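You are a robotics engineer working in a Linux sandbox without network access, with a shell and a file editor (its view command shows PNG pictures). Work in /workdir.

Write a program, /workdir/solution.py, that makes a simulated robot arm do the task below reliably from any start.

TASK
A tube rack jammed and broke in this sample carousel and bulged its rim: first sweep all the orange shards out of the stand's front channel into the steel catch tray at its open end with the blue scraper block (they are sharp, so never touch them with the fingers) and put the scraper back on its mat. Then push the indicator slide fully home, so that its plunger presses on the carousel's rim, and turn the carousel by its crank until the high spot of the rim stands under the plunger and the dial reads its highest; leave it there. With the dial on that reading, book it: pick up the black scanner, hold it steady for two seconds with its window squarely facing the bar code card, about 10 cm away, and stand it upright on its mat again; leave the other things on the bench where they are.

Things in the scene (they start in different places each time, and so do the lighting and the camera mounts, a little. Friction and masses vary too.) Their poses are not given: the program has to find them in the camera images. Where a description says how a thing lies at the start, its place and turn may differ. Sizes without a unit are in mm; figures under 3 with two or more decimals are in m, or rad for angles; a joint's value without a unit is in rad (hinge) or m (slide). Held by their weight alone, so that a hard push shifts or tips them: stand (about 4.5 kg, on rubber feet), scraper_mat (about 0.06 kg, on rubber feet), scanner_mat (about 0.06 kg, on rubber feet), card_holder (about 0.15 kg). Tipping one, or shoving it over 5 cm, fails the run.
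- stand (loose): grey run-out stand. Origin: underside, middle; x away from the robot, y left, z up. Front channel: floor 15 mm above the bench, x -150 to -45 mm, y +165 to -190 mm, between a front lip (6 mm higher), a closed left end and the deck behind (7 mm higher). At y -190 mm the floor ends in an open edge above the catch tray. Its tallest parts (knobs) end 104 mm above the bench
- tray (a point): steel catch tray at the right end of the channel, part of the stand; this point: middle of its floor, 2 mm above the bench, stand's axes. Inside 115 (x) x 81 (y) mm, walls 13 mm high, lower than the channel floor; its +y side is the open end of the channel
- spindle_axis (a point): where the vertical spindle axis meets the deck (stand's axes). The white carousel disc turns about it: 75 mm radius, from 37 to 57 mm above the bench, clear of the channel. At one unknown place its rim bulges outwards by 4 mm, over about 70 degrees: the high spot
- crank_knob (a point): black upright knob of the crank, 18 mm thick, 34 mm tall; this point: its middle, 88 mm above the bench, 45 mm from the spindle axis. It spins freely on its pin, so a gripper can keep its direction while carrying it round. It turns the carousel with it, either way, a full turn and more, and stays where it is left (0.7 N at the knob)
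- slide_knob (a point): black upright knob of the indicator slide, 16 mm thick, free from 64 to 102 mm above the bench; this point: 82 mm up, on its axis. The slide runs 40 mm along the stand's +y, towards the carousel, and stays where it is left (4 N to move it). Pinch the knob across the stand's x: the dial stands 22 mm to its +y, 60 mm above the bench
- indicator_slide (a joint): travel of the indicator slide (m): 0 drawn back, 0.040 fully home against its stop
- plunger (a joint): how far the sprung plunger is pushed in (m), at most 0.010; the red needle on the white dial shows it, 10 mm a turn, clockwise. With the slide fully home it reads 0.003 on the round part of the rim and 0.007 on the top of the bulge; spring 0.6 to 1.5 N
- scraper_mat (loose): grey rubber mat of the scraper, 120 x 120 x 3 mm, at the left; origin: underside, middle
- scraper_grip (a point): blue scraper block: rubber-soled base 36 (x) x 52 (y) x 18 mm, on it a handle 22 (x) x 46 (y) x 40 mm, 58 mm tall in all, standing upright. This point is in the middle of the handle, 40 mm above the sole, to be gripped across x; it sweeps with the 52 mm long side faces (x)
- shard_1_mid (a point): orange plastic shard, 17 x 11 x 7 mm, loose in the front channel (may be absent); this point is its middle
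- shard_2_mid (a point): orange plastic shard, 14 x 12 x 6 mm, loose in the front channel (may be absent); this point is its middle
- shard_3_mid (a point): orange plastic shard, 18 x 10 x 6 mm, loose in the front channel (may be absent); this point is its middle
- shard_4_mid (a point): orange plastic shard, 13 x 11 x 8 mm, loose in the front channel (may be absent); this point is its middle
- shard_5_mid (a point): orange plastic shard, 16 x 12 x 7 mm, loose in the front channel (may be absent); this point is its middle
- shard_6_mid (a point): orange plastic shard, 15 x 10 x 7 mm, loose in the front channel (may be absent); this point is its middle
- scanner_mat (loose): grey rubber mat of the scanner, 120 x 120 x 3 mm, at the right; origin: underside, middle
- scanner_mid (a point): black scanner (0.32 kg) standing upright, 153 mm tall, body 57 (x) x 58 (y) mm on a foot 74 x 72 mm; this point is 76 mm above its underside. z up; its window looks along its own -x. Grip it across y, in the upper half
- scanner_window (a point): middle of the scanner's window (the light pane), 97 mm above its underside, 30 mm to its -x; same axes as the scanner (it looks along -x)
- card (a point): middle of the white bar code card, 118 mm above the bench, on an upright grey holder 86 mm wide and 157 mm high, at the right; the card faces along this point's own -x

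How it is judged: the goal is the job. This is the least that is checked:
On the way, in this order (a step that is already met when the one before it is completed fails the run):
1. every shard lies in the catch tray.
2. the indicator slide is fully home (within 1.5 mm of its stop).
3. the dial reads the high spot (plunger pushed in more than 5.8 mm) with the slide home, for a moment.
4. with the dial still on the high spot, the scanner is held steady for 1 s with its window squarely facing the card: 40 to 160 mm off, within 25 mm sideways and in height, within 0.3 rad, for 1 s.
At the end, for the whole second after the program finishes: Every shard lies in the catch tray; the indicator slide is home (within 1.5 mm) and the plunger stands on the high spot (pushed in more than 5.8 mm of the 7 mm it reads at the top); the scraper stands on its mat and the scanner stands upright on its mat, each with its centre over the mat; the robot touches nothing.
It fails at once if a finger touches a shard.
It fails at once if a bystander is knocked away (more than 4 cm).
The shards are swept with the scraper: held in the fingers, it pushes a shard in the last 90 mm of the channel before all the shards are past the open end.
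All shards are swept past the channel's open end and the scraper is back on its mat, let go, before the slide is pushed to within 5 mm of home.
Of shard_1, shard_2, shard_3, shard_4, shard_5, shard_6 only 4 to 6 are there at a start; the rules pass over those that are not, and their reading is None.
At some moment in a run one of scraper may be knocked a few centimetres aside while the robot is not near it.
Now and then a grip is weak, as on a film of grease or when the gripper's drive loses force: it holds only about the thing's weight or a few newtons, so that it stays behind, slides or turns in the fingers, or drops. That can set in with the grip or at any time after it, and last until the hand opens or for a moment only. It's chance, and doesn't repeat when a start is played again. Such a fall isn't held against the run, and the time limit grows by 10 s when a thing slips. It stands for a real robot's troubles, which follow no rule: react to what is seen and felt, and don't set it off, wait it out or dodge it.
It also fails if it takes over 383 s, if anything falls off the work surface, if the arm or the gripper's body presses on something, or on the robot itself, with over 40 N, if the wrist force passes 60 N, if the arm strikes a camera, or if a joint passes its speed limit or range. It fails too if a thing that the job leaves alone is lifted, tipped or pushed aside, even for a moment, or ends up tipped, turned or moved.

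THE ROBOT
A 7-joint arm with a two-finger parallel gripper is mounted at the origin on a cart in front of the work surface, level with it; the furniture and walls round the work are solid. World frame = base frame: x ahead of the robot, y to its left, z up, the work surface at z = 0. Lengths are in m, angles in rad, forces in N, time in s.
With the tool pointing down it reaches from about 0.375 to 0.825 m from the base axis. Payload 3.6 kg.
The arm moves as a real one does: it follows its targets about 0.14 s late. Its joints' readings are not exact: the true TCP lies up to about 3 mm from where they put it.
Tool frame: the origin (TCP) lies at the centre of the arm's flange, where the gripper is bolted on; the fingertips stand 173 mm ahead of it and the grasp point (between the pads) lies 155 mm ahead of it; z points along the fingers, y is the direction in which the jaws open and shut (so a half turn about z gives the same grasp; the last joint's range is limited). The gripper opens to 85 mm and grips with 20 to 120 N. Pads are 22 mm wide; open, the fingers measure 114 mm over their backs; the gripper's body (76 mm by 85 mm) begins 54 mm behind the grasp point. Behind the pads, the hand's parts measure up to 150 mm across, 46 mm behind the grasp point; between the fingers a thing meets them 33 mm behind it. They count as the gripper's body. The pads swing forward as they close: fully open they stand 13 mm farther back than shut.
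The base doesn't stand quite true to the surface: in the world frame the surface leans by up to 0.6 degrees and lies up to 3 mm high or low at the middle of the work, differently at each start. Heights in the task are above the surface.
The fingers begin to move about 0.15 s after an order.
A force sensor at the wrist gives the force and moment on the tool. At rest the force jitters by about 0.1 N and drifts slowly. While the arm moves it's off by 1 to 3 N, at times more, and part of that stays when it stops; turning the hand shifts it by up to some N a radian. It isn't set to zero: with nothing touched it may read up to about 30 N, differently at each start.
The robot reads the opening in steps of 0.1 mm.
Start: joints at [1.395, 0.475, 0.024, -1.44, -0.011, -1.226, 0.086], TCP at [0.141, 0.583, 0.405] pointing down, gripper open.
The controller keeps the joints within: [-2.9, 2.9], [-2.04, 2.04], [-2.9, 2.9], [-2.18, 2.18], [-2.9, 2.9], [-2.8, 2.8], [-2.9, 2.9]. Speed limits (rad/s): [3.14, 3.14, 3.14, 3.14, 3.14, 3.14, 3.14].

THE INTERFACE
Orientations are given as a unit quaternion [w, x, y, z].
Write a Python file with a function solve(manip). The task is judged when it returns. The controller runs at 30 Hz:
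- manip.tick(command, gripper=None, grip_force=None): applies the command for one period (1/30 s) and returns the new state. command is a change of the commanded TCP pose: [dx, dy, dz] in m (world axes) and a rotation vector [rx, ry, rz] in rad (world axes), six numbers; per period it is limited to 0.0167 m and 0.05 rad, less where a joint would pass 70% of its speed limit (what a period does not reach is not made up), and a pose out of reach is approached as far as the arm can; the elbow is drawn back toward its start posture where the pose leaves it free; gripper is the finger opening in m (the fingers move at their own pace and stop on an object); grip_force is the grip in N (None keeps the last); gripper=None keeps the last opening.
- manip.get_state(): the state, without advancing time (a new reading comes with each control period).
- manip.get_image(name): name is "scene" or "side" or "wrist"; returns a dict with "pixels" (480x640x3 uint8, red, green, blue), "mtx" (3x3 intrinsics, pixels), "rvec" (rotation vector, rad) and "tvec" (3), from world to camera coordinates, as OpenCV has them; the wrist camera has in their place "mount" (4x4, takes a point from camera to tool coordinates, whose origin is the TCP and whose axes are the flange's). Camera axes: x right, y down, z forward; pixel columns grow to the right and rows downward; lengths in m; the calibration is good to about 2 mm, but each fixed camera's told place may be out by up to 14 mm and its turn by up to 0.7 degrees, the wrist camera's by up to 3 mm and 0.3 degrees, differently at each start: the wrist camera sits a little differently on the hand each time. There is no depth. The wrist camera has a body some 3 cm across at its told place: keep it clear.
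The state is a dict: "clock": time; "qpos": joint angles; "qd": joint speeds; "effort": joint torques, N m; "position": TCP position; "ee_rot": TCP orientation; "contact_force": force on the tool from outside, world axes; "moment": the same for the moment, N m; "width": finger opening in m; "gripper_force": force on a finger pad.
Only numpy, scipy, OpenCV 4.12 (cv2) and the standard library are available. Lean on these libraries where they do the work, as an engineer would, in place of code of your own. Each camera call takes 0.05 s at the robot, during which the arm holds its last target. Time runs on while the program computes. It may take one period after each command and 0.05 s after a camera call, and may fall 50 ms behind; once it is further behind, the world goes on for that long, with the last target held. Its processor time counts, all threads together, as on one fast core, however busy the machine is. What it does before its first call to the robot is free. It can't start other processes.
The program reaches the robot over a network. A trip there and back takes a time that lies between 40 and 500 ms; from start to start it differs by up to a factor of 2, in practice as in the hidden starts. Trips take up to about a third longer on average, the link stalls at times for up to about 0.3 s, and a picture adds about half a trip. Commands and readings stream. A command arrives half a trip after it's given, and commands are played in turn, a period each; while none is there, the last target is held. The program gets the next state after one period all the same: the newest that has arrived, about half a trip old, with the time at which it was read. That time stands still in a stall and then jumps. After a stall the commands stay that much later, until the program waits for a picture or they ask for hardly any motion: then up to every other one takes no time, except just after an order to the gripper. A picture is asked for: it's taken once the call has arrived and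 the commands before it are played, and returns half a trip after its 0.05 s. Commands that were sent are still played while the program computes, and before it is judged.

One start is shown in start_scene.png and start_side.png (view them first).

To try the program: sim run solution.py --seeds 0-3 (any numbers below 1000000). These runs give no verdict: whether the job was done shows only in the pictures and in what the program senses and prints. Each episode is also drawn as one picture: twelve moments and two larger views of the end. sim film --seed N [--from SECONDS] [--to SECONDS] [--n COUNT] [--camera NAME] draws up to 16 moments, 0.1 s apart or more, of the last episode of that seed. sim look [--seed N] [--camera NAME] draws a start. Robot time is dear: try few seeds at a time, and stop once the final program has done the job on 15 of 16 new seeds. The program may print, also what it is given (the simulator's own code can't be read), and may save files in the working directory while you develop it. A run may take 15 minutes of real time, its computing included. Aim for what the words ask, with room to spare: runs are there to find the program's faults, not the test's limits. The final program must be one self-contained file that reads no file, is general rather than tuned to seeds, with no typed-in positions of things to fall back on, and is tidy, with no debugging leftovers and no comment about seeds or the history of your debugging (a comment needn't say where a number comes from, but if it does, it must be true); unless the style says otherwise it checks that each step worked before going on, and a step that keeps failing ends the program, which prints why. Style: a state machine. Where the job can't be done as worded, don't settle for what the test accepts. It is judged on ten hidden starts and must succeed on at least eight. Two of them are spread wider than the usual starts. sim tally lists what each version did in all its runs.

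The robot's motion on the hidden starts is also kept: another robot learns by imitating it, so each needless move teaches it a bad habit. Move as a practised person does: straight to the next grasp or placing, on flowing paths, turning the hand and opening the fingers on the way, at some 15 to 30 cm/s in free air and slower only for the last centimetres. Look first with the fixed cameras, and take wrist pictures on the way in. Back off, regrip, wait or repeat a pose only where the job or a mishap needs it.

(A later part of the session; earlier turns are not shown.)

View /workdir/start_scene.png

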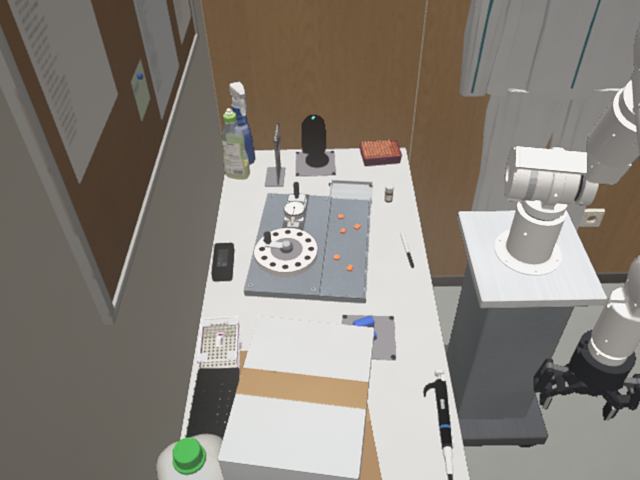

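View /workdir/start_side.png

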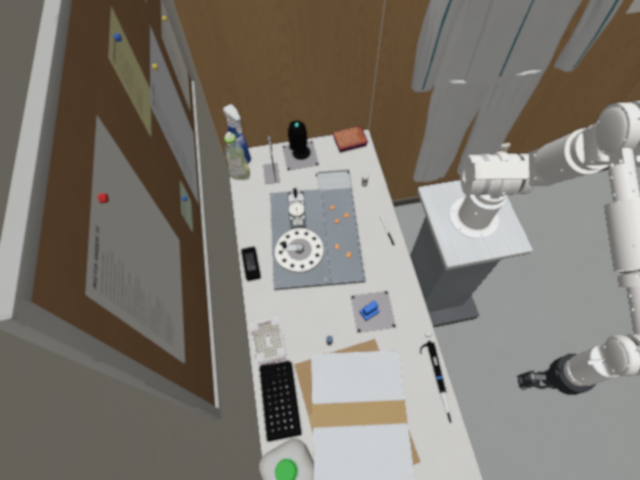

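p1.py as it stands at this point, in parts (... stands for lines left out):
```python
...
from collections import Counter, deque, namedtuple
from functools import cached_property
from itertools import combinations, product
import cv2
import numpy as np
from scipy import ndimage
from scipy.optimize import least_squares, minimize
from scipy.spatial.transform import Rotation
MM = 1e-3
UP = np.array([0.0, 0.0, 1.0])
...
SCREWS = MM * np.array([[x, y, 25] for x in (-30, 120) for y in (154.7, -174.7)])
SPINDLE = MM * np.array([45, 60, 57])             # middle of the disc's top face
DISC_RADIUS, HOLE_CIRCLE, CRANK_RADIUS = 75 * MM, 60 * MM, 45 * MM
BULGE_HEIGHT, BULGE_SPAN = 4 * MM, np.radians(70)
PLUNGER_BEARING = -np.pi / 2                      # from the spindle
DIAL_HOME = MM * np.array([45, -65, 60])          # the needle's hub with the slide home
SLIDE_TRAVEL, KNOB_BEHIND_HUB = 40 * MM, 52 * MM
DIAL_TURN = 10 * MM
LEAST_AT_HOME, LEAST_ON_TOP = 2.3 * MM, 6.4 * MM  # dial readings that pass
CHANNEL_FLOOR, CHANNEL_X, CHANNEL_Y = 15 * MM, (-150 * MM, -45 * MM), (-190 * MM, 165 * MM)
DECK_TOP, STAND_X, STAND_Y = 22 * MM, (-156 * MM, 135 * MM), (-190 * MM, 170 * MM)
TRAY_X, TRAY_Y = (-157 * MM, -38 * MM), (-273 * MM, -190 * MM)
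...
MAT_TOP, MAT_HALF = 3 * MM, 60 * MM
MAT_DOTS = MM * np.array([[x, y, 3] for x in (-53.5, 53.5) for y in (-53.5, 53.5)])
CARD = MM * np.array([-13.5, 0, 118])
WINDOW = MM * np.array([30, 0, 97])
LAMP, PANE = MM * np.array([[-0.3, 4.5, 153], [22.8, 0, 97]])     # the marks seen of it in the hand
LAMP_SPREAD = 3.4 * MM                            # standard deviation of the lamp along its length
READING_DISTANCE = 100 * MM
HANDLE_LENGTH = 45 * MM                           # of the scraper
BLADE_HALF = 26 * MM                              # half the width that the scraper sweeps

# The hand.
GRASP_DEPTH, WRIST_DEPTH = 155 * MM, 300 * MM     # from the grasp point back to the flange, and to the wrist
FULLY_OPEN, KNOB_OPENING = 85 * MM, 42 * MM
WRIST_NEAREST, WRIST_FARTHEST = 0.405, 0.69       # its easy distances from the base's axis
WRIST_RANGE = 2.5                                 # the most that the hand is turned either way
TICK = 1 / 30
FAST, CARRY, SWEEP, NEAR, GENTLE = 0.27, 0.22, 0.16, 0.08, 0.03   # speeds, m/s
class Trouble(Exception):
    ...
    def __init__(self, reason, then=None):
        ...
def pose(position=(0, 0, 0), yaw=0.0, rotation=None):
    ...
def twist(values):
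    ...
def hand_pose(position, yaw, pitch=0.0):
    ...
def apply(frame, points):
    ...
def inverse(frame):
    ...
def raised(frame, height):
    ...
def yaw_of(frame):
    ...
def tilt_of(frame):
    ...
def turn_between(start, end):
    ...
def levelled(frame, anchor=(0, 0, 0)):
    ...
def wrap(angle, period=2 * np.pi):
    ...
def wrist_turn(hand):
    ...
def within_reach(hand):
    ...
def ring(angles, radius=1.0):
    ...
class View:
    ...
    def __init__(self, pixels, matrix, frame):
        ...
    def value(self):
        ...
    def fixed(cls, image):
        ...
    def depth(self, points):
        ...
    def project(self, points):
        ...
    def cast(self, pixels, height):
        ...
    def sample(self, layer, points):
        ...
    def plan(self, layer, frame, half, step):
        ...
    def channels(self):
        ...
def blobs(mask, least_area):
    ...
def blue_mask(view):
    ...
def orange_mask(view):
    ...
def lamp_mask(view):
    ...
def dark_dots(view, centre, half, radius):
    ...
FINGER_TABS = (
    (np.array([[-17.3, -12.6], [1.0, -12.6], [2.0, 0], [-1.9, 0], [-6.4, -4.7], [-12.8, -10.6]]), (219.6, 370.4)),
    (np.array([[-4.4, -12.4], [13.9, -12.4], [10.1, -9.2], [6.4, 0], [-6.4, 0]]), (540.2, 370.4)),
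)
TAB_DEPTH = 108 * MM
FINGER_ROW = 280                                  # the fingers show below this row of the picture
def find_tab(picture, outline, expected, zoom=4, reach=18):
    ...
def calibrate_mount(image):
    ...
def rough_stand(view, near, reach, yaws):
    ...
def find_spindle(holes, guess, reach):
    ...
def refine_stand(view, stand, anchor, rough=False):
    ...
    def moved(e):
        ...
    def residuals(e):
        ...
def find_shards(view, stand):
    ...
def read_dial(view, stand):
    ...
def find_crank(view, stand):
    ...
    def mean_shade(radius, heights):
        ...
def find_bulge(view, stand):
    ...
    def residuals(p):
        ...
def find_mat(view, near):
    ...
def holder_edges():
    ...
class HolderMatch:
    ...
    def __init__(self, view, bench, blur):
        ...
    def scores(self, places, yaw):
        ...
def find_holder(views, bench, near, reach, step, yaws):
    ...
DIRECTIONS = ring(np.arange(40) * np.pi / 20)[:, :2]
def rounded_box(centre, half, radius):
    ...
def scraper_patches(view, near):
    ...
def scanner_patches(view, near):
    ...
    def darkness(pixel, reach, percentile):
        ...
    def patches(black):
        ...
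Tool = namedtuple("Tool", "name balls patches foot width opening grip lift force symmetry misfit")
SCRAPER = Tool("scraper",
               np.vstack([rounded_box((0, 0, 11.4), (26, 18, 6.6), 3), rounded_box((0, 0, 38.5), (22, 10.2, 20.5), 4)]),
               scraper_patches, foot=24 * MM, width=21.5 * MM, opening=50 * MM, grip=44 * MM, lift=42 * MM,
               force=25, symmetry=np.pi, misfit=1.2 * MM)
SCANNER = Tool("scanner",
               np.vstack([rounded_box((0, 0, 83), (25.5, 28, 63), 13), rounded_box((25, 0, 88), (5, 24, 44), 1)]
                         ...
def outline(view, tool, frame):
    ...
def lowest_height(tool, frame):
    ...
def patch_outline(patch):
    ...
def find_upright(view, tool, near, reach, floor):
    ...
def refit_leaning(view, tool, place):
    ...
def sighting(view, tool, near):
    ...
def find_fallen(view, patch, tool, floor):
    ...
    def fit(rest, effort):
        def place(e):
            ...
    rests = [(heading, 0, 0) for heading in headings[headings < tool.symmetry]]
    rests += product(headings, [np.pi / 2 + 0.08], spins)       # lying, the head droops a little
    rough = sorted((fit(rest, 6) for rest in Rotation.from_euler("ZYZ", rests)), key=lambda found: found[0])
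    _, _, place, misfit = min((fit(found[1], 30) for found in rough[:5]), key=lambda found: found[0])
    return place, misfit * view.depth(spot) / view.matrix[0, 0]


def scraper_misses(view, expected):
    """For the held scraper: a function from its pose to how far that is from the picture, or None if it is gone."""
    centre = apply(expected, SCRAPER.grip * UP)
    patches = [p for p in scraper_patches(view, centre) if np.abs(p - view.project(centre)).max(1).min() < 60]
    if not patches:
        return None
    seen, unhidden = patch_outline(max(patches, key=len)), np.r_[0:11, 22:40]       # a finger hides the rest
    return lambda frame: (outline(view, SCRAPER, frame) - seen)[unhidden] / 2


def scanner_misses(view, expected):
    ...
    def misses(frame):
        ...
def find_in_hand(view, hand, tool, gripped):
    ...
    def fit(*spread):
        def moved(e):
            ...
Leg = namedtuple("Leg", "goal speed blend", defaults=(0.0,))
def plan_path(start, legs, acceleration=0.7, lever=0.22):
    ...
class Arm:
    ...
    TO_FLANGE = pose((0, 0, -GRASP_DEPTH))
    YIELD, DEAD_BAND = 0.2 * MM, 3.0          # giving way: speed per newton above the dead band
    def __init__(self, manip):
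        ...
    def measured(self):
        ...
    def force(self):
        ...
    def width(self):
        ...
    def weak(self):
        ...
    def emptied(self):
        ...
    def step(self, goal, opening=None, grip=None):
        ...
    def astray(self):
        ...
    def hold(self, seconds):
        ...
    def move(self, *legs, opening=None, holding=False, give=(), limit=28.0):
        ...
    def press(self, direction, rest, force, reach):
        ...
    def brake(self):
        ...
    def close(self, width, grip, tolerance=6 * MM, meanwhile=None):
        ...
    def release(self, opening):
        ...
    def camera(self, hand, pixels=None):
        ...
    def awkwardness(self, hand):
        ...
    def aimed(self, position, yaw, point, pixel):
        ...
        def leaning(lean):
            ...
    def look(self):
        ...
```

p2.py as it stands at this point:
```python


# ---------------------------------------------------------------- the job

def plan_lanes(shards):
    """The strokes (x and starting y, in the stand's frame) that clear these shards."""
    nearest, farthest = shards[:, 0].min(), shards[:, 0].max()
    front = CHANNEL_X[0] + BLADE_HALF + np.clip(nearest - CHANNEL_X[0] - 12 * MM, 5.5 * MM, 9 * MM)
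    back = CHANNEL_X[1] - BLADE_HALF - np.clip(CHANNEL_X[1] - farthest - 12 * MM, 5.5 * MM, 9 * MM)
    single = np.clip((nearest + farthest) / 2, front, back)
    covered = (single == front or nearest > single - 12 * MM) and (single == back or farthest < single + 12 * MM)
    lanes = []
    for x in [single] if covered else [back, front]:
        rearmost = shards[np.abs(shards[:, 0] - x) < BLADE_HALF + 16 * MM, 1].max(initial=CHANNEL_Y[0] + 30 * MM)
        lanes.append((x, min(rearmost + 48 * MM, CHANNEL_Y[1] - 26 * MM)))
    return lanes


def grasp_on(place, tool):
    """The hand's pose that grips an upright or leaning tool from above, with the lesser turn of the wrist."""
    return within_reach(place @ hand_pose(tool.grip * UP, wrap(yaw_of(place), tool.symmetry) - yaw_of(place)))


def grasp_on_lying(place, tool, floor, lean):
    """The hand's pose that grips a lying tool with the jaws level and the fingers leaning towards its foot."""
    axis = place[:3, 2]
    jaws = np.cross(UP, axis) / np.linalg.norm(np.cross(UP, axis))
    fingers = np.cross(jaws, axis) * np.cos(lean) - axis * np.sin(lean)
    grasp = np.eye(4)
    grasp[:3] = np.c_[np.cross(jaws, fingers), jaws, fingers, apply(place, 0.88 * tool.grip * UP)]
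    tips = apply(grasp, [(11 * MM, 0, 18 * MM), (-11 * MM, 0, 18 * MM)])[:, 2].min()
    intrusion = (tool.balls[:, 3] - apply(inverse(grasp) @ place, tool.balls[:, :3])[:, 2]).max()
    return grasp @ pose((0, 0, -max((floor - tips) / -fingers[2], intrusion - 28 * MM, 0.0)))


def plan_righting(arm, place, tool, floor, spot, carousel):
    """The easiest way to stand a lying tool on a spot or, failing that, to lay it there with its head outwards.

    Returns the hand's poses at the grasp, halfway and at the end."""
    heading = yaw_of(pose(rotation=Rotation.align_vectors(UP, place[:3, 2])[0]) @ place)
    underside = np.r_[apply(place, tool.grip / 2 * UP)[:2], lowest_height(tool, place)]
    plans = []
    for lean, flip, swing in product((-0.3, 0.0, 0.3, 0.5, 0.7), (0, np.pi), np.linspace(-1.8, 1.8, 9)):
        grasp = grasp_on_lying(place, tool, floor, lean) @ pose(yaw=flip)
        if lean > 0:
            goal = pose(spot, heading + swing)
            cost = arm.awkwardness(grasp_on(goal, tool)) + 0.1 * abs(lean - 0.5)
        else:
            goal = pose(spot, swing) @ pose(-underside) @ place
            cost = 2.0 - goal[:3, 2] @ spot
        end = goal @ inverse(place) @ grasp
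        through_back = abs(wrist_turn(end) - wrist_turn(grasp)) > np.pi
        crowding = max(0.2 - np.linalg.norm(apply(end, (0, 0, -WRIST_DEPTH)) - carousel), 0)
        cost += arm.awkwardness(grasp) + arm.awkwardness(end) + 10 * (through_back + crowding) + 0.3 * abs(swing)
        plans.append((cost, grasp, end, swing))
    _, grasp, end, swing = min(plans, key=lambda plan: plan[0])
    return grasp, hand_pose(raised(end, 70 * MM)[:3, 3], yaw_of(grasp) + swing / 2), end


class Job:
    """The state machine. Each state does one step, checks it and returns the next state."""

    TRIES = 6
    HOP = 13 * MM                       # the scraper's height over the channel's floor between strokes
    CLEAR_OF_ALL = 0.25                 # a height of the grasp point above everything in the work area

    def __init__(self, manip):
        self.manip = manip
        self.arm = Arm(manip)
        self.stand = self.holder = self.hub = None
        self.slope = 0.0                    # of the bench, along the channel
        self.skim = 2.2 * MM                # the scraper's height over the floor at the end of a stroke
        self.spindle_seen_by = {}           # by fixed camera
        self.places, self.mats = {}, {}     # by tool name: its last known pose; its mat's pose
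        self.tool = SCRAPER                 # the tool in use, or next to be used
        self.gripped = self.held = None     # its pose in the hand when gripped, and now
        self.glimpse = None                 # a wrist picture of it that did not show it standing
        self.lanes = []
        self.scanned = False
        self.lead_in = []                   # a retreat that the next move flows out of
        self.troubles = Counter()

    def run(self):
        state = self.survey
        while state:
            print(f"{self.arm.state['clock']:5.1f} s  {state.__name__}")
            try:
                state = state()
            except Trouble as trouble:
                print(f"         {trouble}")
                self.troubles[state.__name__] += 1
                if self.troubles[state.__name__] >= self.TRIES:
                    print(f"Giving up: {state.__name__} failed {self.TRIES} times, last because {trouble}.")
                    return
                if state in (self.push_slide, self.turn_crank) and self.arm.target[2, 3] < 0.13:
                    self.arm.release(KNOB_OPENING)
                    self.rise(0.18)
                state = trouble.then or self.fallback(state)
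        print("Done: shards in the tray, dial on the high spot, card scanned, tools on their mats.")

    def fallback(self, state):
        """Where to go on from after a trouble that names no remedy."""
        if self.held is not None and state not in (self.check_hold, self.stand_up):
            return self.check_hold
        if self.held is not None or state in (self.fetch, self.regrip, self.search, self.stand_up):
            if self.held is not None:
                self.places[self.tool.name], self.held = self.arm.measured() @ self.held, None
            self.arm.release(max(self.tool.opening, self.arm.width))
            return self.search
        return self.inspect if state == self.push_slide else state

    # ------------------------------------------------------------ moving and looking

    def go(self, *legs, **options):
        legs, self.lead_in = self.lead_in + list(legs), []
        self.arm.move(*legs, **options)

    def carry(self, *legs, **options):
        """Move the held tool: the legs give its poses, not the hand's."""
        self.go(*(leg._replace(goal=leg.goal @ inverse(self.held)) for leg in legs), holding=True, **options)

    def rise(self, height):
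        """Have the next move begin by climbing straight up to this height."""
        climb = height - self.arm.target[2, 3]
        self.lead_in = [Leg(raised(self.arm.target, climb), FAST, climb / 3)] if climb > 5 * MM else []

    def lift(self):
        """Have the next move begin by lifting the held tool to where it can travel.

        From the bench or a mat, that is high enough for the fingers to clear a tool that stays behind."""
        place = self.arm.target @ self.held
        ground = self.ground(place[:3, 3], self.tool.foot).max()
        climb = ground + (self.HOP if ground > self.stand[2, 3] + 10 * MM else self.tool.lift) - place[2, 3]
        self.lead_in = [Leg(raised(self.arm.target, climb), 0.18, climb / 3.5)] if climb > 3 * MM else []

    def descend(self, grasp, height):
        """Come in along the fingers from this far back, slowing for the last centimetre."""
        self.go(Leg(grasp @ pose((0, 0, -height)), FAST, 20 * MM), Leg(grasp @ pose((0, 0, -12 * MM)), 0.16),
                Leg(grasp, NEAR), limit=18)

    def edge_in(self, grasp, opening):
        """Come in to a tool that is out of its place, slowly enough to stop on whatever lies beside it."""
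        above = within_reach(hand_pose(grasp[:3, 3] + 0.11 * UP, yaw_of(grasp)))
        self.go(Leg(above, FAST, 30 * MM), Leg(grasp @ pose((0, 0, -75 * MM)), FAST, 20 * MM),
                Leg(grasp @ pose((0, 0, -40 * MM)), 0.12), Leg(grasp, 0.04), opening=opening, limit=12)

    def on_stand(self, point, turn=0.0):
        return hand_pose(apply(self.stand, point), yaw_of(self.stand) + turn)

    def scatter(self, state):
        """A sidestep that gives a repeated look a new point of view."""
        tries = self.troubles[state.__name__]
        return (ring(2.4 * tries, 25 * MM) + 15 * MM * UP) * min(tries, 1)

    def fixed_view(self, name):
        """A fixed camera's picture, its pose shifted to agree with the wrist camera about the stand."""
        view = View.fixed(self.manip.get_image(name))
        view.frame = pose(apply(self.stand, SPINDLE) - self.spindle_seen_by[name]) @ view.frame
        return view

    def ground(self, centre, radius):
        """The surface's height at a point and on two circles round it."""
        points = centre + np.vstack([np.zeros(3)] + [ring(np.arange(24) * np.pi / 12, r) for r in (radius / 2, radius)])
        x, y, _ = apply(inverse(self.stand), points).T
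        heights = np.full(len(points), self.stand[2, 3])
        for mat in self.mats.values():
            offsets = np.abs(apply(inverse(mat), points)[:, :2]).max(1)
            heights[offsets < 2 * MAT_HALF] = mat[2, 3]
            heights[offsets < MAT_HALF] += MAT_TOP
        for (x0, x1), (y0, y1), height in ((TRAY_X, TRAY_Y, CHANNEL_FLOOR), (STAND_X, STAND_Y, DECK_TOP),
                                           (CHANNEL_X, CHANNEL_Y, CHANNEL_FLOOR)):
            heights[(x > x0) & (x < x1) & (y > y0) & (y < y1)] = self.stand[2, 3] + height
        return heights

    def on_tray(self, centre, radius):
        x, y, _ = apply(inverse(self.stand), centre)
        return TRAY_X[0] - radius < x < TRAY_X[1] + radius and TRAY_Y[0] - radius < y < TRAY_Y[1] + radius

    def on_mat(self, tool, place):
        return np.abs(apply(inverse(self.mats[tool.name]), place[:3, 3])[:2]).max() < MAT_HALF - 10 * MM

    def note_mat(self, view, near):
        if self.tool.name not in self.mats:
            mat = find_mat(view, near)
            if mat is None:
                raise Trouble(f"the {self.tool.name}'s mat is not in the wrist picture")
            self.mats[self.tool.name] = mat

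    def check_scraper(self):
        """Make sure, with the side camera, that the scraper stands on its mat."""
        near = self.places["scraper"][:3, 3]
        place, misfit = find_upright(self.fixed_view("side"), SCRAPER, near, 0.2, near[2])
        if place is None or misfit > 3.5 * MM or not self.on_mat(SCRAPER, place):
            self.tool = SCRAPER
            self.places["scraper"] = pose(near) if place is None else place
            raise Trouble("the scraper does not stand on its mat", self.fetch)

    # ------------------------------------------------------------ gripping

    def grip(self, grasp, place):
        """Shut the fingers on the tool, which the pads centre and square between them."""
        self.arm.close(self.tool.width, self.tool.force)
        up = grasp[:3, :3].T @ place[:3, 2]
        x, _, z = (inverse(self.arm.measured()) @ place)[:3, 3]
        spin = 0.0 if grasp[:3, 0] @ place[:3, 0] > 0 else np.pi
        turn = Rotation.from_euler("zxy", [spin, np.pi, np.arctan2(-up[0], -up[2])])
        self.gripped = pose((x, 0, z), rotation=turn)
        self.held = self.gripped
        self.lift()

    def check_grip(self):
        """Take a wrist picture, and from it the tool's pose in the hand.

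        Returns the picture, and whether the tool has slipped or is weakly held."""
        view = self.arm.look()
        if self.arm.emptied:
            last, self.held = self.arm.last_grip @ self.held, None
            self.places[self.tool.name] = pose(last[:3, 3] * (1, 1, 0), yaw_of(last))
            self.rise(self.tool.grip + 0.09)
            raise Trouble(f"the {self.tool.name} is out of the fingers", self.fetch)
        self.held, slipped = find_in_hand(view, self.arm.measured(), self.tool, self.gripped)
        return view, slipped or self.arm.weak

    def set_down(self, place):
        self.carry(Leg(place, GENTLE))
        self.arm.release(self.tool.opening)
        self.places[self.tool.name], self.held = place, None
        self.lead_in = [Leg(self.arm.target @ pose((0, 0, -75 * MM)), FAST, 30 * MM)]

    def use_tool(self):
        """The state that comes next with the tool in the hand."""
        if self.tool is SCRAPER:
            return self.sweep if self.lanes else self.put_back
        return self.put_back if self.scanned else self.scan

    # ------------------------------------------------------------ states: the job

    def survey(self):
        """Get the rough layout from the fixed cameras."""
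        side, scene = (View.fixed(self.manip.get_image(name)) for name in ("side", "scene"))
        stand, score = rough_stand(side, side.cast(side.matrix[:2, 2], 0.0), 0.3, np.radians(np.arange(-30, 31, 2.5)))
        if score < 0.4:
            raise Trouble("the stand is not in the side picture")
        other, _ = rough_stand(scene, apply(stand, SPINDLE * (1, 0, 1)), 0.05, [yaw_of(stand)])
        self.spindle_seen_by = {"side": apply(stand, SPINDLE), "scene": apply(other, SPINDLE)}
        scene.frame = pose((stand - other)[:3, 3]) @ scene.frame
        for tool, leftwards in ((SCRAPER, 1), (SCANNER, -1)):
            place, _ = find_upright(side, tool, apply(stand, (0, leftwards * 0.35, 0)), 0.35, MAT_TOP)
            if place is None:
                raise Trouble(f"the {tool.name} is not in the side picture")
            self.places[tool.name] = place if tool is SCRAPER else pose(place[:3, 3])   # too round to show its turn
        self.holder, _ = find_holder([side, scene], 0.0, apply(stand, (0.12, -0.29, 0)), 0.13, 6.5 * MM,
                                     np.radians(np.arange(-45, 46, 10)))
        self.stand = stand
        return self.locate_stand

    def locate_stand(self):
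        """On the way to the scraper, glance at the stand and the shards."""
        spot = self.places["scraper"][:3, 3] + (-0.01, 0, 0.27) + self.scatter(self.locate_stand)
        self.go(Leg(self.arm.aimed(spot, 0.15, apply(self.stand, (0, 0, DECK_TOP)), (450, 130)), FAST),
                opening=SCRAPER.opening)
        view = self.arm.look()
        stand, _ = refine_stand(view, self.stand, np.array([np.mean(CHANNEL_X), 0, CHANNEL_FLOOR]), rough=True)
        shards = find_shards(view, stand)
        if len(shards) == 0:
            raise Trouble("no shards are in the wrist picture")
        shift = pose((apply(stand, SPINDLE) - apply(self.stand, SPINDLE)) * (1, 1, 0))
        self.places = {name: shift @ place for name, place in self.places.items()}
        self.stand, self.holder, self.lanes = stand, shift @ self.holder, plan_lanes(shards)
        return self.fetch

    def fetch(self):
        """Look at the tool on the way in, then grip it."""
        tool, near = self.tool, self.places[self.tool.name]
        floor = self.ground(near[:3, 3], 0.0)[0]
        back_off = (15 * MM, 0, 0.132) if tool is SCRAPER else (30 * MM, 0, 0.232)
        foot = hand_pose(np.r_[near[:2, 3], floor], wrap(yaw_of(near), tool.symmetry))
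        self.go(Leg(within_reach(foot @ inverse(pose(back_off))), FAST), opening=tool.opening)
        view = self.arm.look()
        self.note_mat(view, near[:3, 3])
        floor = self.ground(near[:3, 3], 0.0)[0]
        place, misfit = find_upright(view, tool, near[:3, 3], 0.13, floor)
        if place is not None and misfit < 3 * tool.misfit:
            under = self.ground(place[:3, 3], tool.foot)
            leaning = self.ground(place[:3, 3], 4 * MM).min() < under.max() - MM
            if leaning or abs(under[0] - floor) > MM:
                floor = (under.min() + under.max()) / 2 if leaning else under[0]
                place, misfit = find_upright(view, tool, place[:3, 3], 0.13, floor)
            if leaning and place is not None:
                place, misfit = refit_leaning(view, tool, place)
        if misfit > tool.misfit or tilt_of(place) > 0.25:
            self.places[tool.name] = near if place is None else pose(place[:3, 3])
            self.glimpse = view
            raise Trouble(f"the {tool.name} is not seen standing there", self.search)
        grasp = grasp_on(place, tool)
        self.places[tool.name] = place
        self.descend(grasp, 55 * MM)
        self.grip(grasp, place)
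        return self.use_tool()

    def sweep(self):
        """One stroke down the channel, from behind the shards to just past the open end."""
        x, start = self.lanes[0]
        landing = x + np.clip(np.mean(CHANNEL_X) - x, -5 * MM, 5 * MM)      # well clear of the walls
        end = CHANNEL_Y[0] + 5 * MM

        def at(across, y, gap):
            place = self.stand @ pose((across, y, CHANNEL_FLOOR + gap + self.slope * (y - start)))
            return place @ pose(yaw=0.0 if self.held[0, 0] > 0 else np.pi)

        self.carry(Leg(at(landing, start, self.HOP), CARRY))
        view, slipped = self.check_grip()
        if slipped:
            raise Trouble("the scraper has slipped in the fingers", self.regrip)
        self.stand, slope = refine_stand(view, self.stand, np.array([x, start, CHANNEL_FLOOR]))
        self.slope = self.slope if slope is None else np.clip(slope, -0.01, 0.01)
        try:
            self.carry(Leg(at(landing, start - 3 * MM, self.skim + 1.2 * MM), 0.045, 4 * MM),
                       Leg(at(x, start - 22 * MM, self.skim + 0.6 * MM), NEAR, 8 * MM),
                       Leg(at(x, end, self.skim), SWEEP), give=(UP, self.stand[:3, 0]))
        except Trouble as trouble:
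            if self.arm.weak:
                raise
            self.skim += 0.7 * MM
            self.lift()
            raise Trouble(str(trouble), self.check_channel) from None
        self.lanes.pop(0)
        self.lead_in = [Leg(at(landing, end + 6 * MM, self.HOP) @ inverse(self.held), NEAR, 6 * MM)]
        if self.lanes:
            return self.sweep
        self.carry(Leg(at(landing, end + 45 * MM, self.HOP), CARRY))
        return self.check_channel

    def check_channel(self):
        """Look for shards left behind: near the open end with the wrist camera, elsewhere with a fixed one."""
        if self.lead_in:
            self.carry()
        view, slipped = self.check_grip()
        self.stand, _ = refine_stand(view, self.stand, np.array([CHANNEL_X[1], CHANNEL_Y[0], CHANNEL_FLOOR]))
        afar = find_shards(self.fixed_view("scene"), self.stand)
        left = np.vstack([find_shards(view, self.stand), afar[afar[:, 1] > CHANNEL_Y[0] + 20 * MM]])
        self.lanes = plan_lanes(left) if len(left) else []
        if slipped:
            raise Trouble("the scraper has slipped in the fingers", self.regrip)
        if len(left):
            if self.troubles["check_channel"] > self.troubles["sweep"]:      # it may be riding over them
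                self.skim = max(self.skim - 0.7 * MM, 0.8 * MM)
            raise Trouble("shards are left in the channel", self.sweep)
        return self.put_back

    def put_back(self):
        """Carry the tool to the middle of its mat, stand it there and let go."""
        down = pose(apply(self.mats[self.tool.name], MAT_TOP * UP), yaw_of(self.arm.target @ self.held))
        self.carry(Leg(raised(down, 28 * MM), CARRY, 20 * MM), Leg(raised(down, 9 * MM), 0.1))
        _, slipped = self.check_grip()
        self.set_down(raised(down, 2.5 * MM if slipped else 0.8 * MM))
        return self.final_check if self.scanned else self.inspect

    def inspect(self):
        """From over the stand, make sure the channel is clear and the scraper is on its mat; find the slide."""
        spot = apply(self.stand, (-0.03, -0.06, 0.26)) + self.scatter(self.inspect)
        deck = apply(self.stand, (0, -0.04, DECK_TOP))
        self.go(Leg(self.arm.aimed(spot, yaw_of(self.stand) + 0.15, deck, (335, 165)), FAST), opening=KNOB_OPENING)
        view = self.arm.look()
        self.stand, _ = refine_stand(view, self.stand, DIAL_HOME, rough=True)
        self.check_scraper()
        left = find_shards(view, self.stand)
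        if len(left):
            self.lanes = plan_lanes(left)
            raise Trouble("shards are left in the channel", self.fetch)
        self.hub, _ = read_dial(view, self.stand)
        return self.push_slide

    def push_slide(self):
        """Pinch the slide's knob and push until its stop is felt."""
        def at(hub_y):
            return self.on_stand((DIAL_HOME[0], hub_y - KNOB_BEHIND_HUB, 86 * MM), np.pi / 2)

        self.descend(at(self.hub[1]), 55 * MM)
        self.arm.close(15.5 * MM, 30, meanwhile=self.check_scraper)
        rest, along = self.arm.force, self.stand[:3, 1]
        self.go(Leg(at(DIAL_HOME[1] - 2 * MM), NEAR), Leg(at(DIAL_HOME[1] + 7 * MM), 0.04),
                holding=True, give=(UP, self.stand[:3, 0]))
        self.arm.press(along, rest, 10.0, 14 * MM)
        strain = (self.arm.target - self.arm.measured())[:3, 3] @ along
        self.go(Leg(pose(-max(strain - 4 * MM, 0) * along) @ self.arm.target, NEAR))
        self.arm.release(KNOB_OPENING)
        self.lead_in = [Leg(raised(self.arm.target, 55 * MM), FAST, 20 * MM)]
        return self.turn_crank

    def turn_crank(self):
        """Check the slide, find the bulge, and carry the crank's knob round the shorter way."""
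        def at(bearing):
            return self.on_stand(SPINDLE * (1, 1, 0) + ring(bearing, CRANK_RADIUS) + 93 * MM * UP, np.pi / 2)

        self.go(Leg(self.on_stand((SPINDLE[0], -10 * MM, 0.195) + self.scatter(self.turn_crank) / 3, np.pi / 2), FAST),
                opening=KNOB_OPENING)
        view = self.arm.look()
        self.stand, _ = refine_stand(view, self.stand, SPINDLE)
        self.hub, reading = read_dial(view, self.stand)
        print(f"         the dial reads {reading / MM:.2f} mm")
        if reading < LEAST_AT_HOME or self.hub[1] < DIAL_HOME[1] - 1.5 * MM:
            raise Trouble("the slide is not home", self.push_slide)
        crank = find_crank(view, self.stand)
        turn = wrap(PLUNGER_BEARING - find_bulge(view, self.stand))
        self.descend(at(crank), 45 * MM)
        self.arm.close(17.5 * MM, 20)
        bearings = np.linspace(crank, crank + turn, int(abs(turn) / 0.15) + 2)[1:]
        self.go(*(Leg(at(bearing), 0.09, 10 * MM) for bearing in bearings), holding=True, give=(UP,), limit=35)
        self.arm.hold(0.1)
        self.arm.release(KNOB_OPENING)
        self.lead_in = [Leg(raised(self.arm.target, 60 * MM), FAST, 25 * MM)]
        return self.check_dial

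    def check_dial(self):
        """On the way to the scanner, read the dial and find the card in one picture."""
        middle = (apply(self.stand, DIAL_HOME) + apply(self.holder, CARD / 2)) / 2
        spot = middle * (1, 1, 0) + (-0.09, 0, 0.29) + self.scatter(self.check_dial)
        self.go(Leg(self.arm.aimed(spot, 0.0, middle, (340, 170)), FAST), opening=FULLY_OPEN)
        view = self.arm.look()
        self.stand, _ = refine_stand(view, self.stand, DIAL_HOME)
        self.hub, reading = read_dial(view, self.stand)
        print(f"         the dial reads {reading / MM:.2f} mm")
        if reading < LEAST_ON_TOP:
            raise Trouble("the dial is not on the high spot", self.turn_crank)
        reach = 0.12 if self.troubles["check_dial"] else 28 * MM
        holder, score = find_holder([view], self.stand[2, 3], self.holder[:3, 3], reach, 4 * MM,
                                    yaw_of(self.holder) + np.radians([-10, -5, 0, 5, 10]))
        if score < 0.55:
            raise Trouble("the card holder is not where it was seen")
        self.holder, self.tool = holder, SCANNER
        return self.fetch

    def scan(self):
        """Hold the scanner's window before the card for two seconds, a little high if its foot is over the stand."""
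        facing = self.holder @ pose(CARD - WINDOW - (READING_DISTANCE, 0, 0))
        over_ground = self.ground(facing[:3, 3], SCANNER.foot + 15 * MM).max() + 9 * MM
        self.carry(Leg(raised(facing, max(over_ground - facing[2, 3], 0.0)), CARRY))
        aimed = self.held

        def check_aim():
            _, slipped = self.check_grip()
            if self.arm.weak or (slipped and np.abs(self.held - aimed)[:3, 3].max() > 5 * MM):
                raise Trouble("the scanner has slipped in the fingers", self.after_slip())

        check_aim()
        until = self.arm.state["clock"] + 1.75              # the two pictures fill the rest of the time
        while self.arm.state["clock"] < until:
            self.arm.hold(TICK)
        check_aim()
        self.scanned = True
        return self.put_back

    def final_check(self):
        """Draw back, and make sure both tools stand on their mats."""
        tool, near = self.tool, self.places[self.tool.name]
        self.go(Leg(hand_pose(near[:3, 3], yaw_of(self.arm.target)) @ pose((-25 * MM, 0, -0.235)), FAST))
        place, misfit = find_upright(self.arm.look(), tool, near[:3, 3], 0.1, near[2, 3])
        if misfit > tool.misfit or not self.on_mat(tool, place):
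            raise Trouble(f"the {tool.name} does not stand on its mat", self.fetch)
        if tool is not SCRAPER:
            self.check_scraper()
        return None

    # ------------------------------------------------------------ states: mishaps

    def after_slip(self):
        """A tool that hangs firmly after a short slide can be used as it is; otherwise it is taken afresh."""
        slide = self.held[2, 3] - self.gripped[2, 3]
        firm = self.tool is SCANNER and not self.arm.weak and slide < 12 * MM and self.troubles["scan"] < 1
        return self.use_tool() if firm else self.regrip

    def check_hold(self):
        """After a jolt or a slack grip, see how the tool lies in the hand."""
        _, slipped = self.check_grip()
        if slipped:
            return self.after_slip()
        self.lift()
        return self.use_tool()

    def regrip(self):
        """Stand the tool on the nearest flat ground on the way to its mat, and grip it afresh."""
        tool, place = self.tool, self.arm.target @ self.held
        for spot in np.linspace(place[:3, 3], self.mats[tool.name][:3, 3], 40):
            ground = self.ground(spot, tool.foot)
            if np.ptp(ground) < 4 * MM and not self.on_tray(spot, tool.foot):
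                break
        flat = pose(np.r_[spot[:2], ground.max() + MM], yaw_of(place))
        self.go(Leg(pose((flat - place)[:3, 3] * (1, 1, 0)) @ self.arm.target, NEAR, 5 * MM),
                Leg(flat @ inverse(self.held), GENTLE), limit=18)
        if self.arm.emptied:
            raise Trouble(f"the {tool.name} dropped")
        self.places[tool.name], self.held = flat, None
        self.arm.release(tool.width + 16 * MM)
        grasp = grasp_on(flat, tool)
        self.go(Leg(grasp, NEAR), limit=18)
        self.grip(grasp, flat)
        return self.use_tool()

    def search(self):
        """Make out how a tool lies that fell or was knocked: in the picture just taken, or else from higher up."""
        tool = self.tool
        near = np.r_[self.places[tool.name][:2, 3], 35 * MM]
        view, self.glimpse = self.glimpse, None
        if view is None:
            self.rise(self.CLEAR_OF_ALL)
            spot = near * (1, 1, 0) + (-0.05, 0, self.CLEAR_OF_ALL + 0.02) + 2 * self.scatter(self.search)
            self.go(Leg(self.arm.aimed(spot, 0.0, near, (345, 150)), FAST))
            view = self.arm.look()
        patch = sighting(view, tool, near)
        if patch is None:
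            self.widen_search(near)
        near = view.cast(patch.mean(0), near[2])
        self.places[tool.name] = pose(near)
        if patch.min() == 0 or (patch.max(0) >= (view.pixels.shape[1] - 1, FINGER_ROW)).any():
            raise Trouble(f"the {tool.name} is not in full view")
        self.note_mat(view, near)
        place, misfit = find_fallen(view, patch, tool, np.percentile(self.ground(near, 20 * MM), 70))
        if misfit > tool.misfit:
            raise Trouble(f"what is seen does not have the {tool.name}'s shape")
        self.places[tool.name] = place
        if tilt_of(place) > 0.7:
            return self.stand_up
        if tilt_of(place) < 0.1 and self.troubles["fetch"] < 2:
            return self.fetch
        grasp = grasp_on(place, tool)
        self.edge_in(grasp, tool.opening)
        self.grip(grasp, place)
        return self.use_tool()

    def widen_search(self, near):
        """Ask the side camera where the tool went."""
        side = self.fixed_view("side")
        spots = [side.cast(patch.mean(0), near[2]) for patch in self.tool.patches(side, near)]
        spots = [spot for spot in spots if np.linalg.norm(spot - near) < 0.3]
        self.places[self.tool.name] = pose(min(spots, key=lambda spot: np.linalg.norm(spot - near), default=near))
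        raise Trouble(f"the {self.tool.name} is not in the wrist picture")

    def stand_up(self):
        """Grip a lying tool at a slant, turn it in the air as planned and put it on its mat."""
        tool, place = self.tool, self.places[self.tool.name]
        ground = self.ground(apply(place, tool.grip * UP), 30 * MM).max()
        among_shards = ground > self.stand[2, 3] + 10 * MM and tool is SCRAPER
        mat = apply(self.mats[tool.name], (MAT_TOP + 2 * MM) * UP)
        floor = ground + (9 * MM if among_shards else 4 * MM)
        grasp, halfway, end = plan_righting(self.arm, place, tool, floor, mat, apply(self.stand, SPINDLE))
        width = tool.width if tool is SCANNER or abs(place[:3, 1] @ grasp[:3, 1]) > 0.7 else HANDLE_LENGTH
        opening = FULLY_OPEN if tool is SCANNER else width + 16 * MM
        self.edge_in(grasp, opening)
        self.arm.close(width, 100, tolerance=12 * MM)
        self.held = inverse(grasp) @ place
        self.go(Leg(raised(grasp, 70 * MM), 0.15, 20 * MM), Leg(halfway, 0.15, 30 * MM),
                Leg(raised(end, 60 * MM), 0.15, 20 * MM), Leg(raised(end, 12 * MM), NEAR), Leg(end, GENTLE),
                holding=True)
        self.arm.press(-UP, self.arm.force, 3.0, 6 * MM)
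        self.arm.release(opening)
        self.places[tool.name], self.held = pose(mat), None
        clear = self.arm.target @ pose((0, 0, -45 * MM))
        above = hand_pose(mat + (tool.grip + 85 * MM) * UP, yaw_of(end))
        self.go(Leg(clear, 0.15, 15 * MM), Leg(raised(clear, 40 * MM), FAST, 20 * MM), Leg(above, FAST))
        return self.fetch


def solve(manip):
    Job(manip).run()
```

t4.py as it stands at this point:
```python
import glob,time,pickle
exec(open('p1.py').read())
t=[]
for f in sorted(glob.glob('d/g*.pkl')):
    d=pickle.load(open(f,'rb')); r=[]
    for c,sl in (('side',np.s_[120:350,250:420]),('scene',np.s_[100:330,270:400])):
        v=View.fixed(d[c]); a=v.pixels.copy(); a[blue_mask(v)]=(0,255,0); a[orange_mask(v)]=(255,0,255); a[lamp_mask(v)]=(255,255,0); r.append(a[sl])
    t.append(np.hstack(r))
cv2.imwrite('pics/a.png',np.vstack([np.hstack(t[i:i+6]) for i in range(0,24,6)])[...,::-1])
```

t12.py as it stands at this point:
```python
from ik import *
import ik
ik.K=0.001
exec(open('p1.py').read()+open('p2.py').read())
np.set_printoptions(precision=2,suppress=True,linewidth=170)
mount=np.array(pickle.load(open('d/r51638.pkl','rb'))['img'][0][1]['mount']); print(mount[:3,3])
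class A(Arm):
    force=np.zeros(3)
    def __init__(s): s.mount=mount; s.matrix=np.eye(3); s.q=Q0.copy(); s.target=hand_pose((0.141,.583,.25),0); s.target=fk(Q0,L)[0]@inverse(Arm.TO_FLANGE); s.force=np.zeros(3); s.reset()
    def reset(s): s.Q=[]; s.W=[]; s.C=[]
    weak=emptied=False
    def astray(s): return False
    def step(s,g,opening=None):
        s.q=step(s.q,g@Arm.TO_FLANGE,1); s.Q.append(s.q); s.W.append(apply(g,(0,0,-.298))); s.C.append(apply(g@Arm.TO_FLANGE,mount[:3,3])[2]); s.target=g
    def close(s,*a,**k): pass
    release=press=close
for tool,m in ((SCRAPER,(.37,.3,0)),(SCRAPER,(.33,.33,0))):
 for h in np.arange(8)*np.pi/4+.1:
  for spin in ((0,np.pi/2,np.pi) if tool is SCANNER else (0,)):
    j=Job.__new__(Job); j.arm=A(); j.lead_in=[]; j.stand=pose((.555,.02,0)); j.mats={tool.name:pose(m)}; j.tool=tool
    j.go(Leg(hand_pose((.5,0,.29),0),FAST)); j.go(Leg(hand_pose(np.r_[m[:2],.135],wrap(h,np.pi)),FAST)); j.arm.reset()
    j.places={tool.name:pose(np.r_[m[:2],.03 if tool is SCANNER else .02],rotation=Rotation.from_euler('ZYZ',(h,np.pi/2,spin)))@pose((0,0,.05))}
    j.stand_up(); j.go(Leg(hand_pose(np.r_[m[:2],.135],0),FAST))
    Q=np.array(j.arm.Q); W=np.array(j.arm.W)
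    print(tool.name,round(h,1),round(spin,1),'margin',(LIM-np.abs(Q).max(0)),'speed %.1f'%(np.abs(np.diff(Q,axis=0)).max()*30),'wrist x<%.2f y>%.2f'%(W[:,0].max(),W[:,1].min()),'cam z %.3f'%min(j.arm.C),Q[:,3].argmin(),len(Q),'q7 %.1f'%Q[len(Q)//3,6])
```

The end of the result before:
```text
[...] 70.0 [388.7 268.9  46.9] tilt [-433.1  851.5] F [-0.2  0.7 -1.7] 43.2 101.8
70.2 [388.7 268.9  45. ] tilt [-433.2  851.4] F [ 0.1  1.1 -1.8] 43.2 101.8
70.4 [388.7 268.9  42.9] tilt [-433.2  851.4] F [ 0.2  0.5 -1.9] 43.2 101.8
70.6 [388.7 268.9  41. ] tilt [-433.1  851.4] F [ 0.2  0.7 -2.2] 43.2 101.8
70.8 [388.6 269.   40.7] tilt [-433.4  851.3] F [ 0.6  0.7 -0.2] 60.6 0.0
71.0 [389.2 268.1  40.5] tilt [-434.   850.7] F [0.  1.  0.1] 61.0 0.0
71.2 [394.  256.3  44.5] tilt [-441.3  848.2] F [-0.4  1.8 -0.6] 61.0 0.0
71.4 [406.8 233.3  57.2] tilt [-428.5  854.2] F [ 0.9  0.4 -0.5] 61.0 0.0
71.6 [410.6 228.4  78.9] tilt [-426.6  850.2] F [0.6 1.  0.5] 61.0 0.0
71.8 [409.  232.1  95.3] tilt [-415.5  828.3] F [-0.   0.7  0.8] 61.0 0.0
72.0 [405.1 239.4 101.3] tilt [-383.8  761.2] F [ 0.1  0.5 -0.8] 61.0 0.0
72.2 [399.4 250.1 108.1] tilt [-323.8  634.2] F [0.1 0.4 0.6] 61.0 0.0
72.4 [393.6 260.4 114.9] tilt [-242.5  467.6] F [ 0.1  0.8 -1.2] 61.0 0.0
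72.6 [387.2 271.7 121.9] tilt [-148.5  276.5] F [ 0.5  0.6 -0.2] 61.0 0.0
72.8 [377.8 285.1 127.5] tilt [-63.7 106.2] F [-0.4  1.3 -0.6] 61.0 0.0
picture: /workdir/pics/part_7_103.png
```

```bash
cd /workdir && python3 - <<'E'
def rep(s,a,b):
    assert s.count(a)==1,(a,s.count(a)); return s.replace(a,b)
s=open('p1.py').read()
s=rep(s,"HANDLE_LENGTH = 45 * MM                           # of the scraper\n","SCRAPER_HEIGHT, HANDLE_LENGTH = 58 * MM, 45 * MM\n")
s=rep(s,'''def scraper_misses(''','''def find_clutter(view, tool, place, mat):
    """Points of the dark things that lie on the bench round a tool, apart from the tool itself and its mat."""
    dark = (view.value < 0.5 * np.median(view.value[:FINGER_ROW])).astype(np.uint8)
    corners = np.array(list(product((-1, 1), repeat=3)))
    body = (tool.balls[:, None, :3] + corners * (tool.balls[:, 3, None, None] + 2 * MM)).reshape(-1, 3)
    for points in (apply(place, np.vstack([body, body * (1, 1, 0)])), apply(mat, corners * (MAT_HALF, MAT_HALF, 0))):
        cv2.fillConvexPoly(dark, cv2.convexHull(np.int32(view.project(points))), 0)
    points = view.cast(3 * np.argwhere(dark[:FINGER_ROW:3, ::3])[:, ::-1], mat[2, 3] + 10 * MM)
    return points[np.linalg.norm(points - apply(place, tool.grip * UP), axis=1) < 0.1]


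def scraper_misses(''')
open('p1.py','w').write(s)
s=open('p2.py').read()
a=s.index('def grasp_on_lying'); b=s.index('class Job')
s=s[:a]+'''def grasps_on_lying(place, tool, floor):
    """The ways to grip a lying tool, with level jaws and the fingertips above `floor`.

    Yields the hand's pose, the width gripped, and how far the fingers lean towards the tool's foot."""
    axis = place[:3, 2]
    across = np.cross(UP, axis) / np.linalg.norm(np.cross(UP, axis))
    width = tool.width if tool is SCANNER or abs(place[:3, 1] @ across) > 0.7 else HANDLE_LENGTH
    ways = [(across, 0.88 * tool.grip, width, lean) for lean in (-0.3, 0.0, 0.3, 0.5, 0.7)]
    if tool is SCRAPER:
        ways.append((np.cross(across, UP), SCRAPER_HEIGHT / 2, SCRAPER_HEIGHT, 0.0))
    for (jaws, along, width, lean), flip in product(ways, (1, -1)):
        fingers = np.cross(across, axis) * np.cos(lean) - axis * np.sin(lean) if lean else -UP
        grasp = np.eye(4)
        grasp[:3] = np.c_[np.cross(flip * jaws, fingers), flip * jaws, fingers, apply(place, along * UP)]
        tips = apply(grasp, [(11 * MM, 0, 18 * MM), (-11 * MM, 0, 18 * MM)])[:, 2].min()
        intrusion = (tool.balls[:, 3] - apply(inverse(grasp) @ place, tool.balls[:, :3])[:, 2]).max()
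        yield grasp @ pose((0, 0, -max((floor - tips) / -fingers[2], intrusion - 28 * MM, 0.0))), width, lean


def plan_righting(arm, place, tool, floor, spot, carousel, clutter):
    """The easiest way to stand a lying tool on a spot or, failing that, to lay it there with its head outwards.

    Returns the width gripped and the hand's poses at the grasp, halfway and at the end."""
    heading = yaw_of(pose(rotation=Rotation.align_vectors(UP, place[:3, 2])[0]) @ place)
    underside = np.r_[apply(place, tool.grip / 2 * UP)[:2], lowest_height(tool, place)]
    plans = []
    for grasp, width, lean in grasps_on_lying(place, tool, floor):
        under_fingers = (np.abs(apply(inverse(grasp), clutter)[:, :2]) < (16 * MM, width / 2 + 22 * MM)).all(1)
        for swing in np.linspace(-1.8, 1.8, 9):
            cost = arm.awkwardness(grasp) + min(under_fingers.sum() / 4, 5) + 0.3 * abs(swing)
            if lean > 0:
                goal = pose(spot, heading + swing)
                cost += arm.awkwardness(grasp_on(goal, tool)) + 0.1 * abs(lean - 0.5)
            else:
                goal = pose(spot, swing) @ pose(-underside) @ place
                cost += 2.5 - 1.5 * goal[:3, 2] @ spot
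            end = goal @ inverse(place) @ grasp
            through_back = abs(wrist_turn(end) - wrist_turn(grasp)) > np.pi
            crowding = max(0.2 - np.linalg.norm(apply(end, (0, 0, -WRIST_DEPTH)) - carousel), 0)
            plans.append((cost + arm.awkwardness(end) + 10 * (through_back + crowding), width, grasp, end, swing))
    _, width, grasp, end, swing = min(plans, key=lambda plan: plan[0])
    return width, grasp, hand_pose(raised(end, 70 * MM)[:3, 3], yaw_of(grasp) + swing / 2), end


'''+s[b:]
s=rep(s,'''        grasp, halfway, end = plan_righting(self.arm, place, tool, floor, mat, apply(self.stand, SPINDLE))
        width = tool.width if tool is SCANNER or abs(place[:3, 1] @ grasp[:3, 1]) > 0.7 else HANDLE_LENGTH
''','''        width, grasp, halfway, end = plan_righting(self.arm, place, tool, floor, mat, apply(self.stand, SPINDLE),
                                                   self.clutter)
''')
s=rep(s,'''            return self.stand_up
''','''            self.clutter = find_clutter(view, tool, place, self.mats[tool.name])
            return self.stand_up
''')
s=rep(s,'''        self.lanes = []
        self.scanned''','''        self.clutter = None                 # points of the things round it, when it lies on its side
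        self.lanes = []
        self.scanned''')
s=rep(s,'''        self.places[tool.name] = place
        self.descend(grasp, 55 * MM)
''','''        self.places[tool.name] = place
        if self.use_tool() == self.put_back and self.on_mat(tool, place, margin=35 * MM):
            return self.after_tool()
        self.descend(grasp, 55 * MM)
''')
s=rep(s,'''        grasp = grasp_on(place, tool)
        self.places[tool.name] = place
        if self.use''','''        self.places[tool.name] = place
        if self.use''')
s=rep(s,'''            return self.after_tool()
        self.descend''','''            return self.after_tool()
        grasp = grasp_on(place, tool)
        self.descend''')
s=rep(s,'''    def on_mat(self, tool, place):
        return np.abs(apply(inverse(self.mats[tool.name]), place[:3, 3])[:2]).max() < MAT_HALF - 10 * MM''','''    def on_mat(self, tool, place, margin=10 * MM):
        return np.abs(apply(inverse(self.mats[tool.name]), place[:3, 3])[:2]).max() < MAT_HALF - margin''')
s=rep(s,"        return self.final_check if self.scanned else self.inspect\n","        return self.after_tool()\n")
s=rep(s,'''    # ------------------------------------------------------------ states: the job''','''    def after_tool(self):
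        """The state that comes next with the tool back on its mat."""
        return self.final_check if self.scanned else self.inspect

    # ------------------------------------------------------------ states: the job''')
s=rep(s,"above = hand_pose(mat + (tool.grip + 85 * MM) * UP, yaw_of(end))","above = hand_pose(mat + (tool.grip + 85 * MM) * UP, yaw_of(end))")
s=rep(s,"self.places[tool.name], self.held = pose(mat), None","self.places[tool.name], self.held = pose(mat, wrap(yaw_of(end), np.pi)), None")
open('p2.py','w').write(s)
E
cat > t14.py <<'E'
exec(open('p1.py').read()+open('p2.py').read()+open('off.py').read())
L,V,H=load('53528'); v=V[23]; near=np.array([.36,.4,.035])
mat=find_mat(V[4],np.array([.39,.27,0]));print(mat[:3,3])
p=sighting(v,SCRAPER,near); pl,m=find_fallen(v,p,SCRAPER,mat[2,3]); print(pl,m*1e3)
c=find_clutter(v,SCRAPER,pl,mat)
class A(Arm):
    def __init__(s): s.mount=np.array(L['img'][0][1]['mount']); s.matrix=np.eye(3)
t=time.process_time(); w,g,h,e=plan_righting(A(),pl,SCRAPER,mat[2,3]+.004,apply(mat,.005*UP),np.array([.6,.06,.057]),c); print(time.process_time()-t,w,g,h,e,sep='\n')
im=v.pixels.copy()
for q in v.project(c): cv2.circle(im,np.int32(q),1,(255,0,0))
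for s in (1,-1): cv2.polylines(im,[np.int32(v.project(apply(g,[(x*.011,s*(w/2+.008+y),.012) for x,y in ((1,0),(1,.009),(-1,.009),(-1,0))])))],True,(0,255,0))
cv2.imwrite('pics/a.png',im[...,::-1])
E
python3 t14.py; sed -i 's/j.tool=tool$/j.tool=tool; j.clutter=np.zeros((0,3))/' t12.py; python3 t12.py | cut -c1-90
```

View /workdir/pics/a.png

```text
[ 0.38  0.29 -0.  ]
[[-1.   -0.   -0.01  0.37]
 [-0.02  0.19  0.98  0.37]
 [ 0.    0.98 -0.19  0.01]
 [ 0.    0.    0.    1.  ]] 0.39619305239235436
0.12244446600000014
0.058
[[ 1.    0.02  0.    0.37]
 [ 0.02 -1.    0.    0.4 ]
 [ 0.    0.   -1.    0.02]
 [ 0.    0.    0.    1.  ]]
[[ 0.98 -0.21 -0.    0.38]
 [-0.21 -0.98 -0.    0.29]
 [-0.    0.   -1.    0.1 ]
 [ 0.    0.    0.    1.  ]]
[[ 0.91 -0.42 -0.    0.38]
 [-0.42 -0.91 -0.    0.29]
 [ 0.   -0.   -1.    0.03]
 [ 0.    0.    0.    1.  ]]
[ 0.07 -0.02  0.03]
scraper 0.1 0 margin [0.76 0.51 1.76 0.11 2.5  1.29 1.33] speed 1.4 wrist x<0.63 y>0.30 ca
scraper 0.9 0 margin [1.81 1.1  2.45 0.05 1.73 1.53 0.1 ] speed 2.2 wrist x<0.49 y>-0.03 c
scraper 1.7 0 margin [1.59 1.08 2.09 0.21 2.17 1.3  0.52] speed 1.7 wrist x<0.51 y>0.07 ca
scraper 2.5 0 margin [0.94 0.9  1.98 0.31 2.08 1.31 1.05] speed 1.2 wrist x<0.58 y>0.13 ca
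scraper 3.2 0 margin [1.75 1.35 2.38 0.01 2.47 1.92 2.07] speed 1.0 wrist x<0.37 y>0.29 ca
scraper 4.0 0 margin [1.65 1.35 2.22 0.17 2.11 1.8  1.62] speed 1.0 wrist x<0.42 y>0.23 ca
scraper 4.8 0 margin [1.59 1.04 2.09 0.06 1.9  0.97 0.43] speed 2.0 wrist x<0.66 y>-0.04 c
scraper 5.6 0 margin [0.98 0.77 1.87 0.3  2.18 1.36 1.12] speed 1.2 wrist x<0.62 y>0.09 ca
scraper 0.1 0 margin [0.68 0.54 1.79 0.13 2.52 1.34 1.19] speed 1.4 wrist x<0.59 y>0.33 ca
scraper 0.9 0 margin [0.67 0.32 1.73 0.13 2.43 1.54 1.08] speed 1.2 wrist x<0.45 y>0.33 ca
scraper 1.7 0 margin [1.47 1.19 2.09 0.16 2.02 1.48 0.36] speed 1.9 wrist x<0.49 y>0.07 ca
scraper 2.5 0 margin [0.89 0.91 2.02 0.31 2.02 1.37 0.95] speed 1.3 wrist x<0.54 y>0.16 ca
scraper 3.2 0 margin [1.64 1.37 2.38 0.   2.47 1.93 2.18] speed 1.0 wrist x<0.33 y>0.32 ca
scraper 4.0 0 margin [1.54 1.37 2.23 0.16 2.09 1.8  1.51] speed 1.0 wrist x<0.38 y>0.26 ca
scraper 4.8 0 margin [1.47 1.38 2.09 0.12 2.33 1.85 1.06] speed 1.1 wrist x<0.34 y>0.25 ca
scraper 5.6 0 margin [1.42 1.25 2.29 0.13 2.05 1.61 0.57] speed 1.7 wrist x<0.58 y>0.12 ca
```

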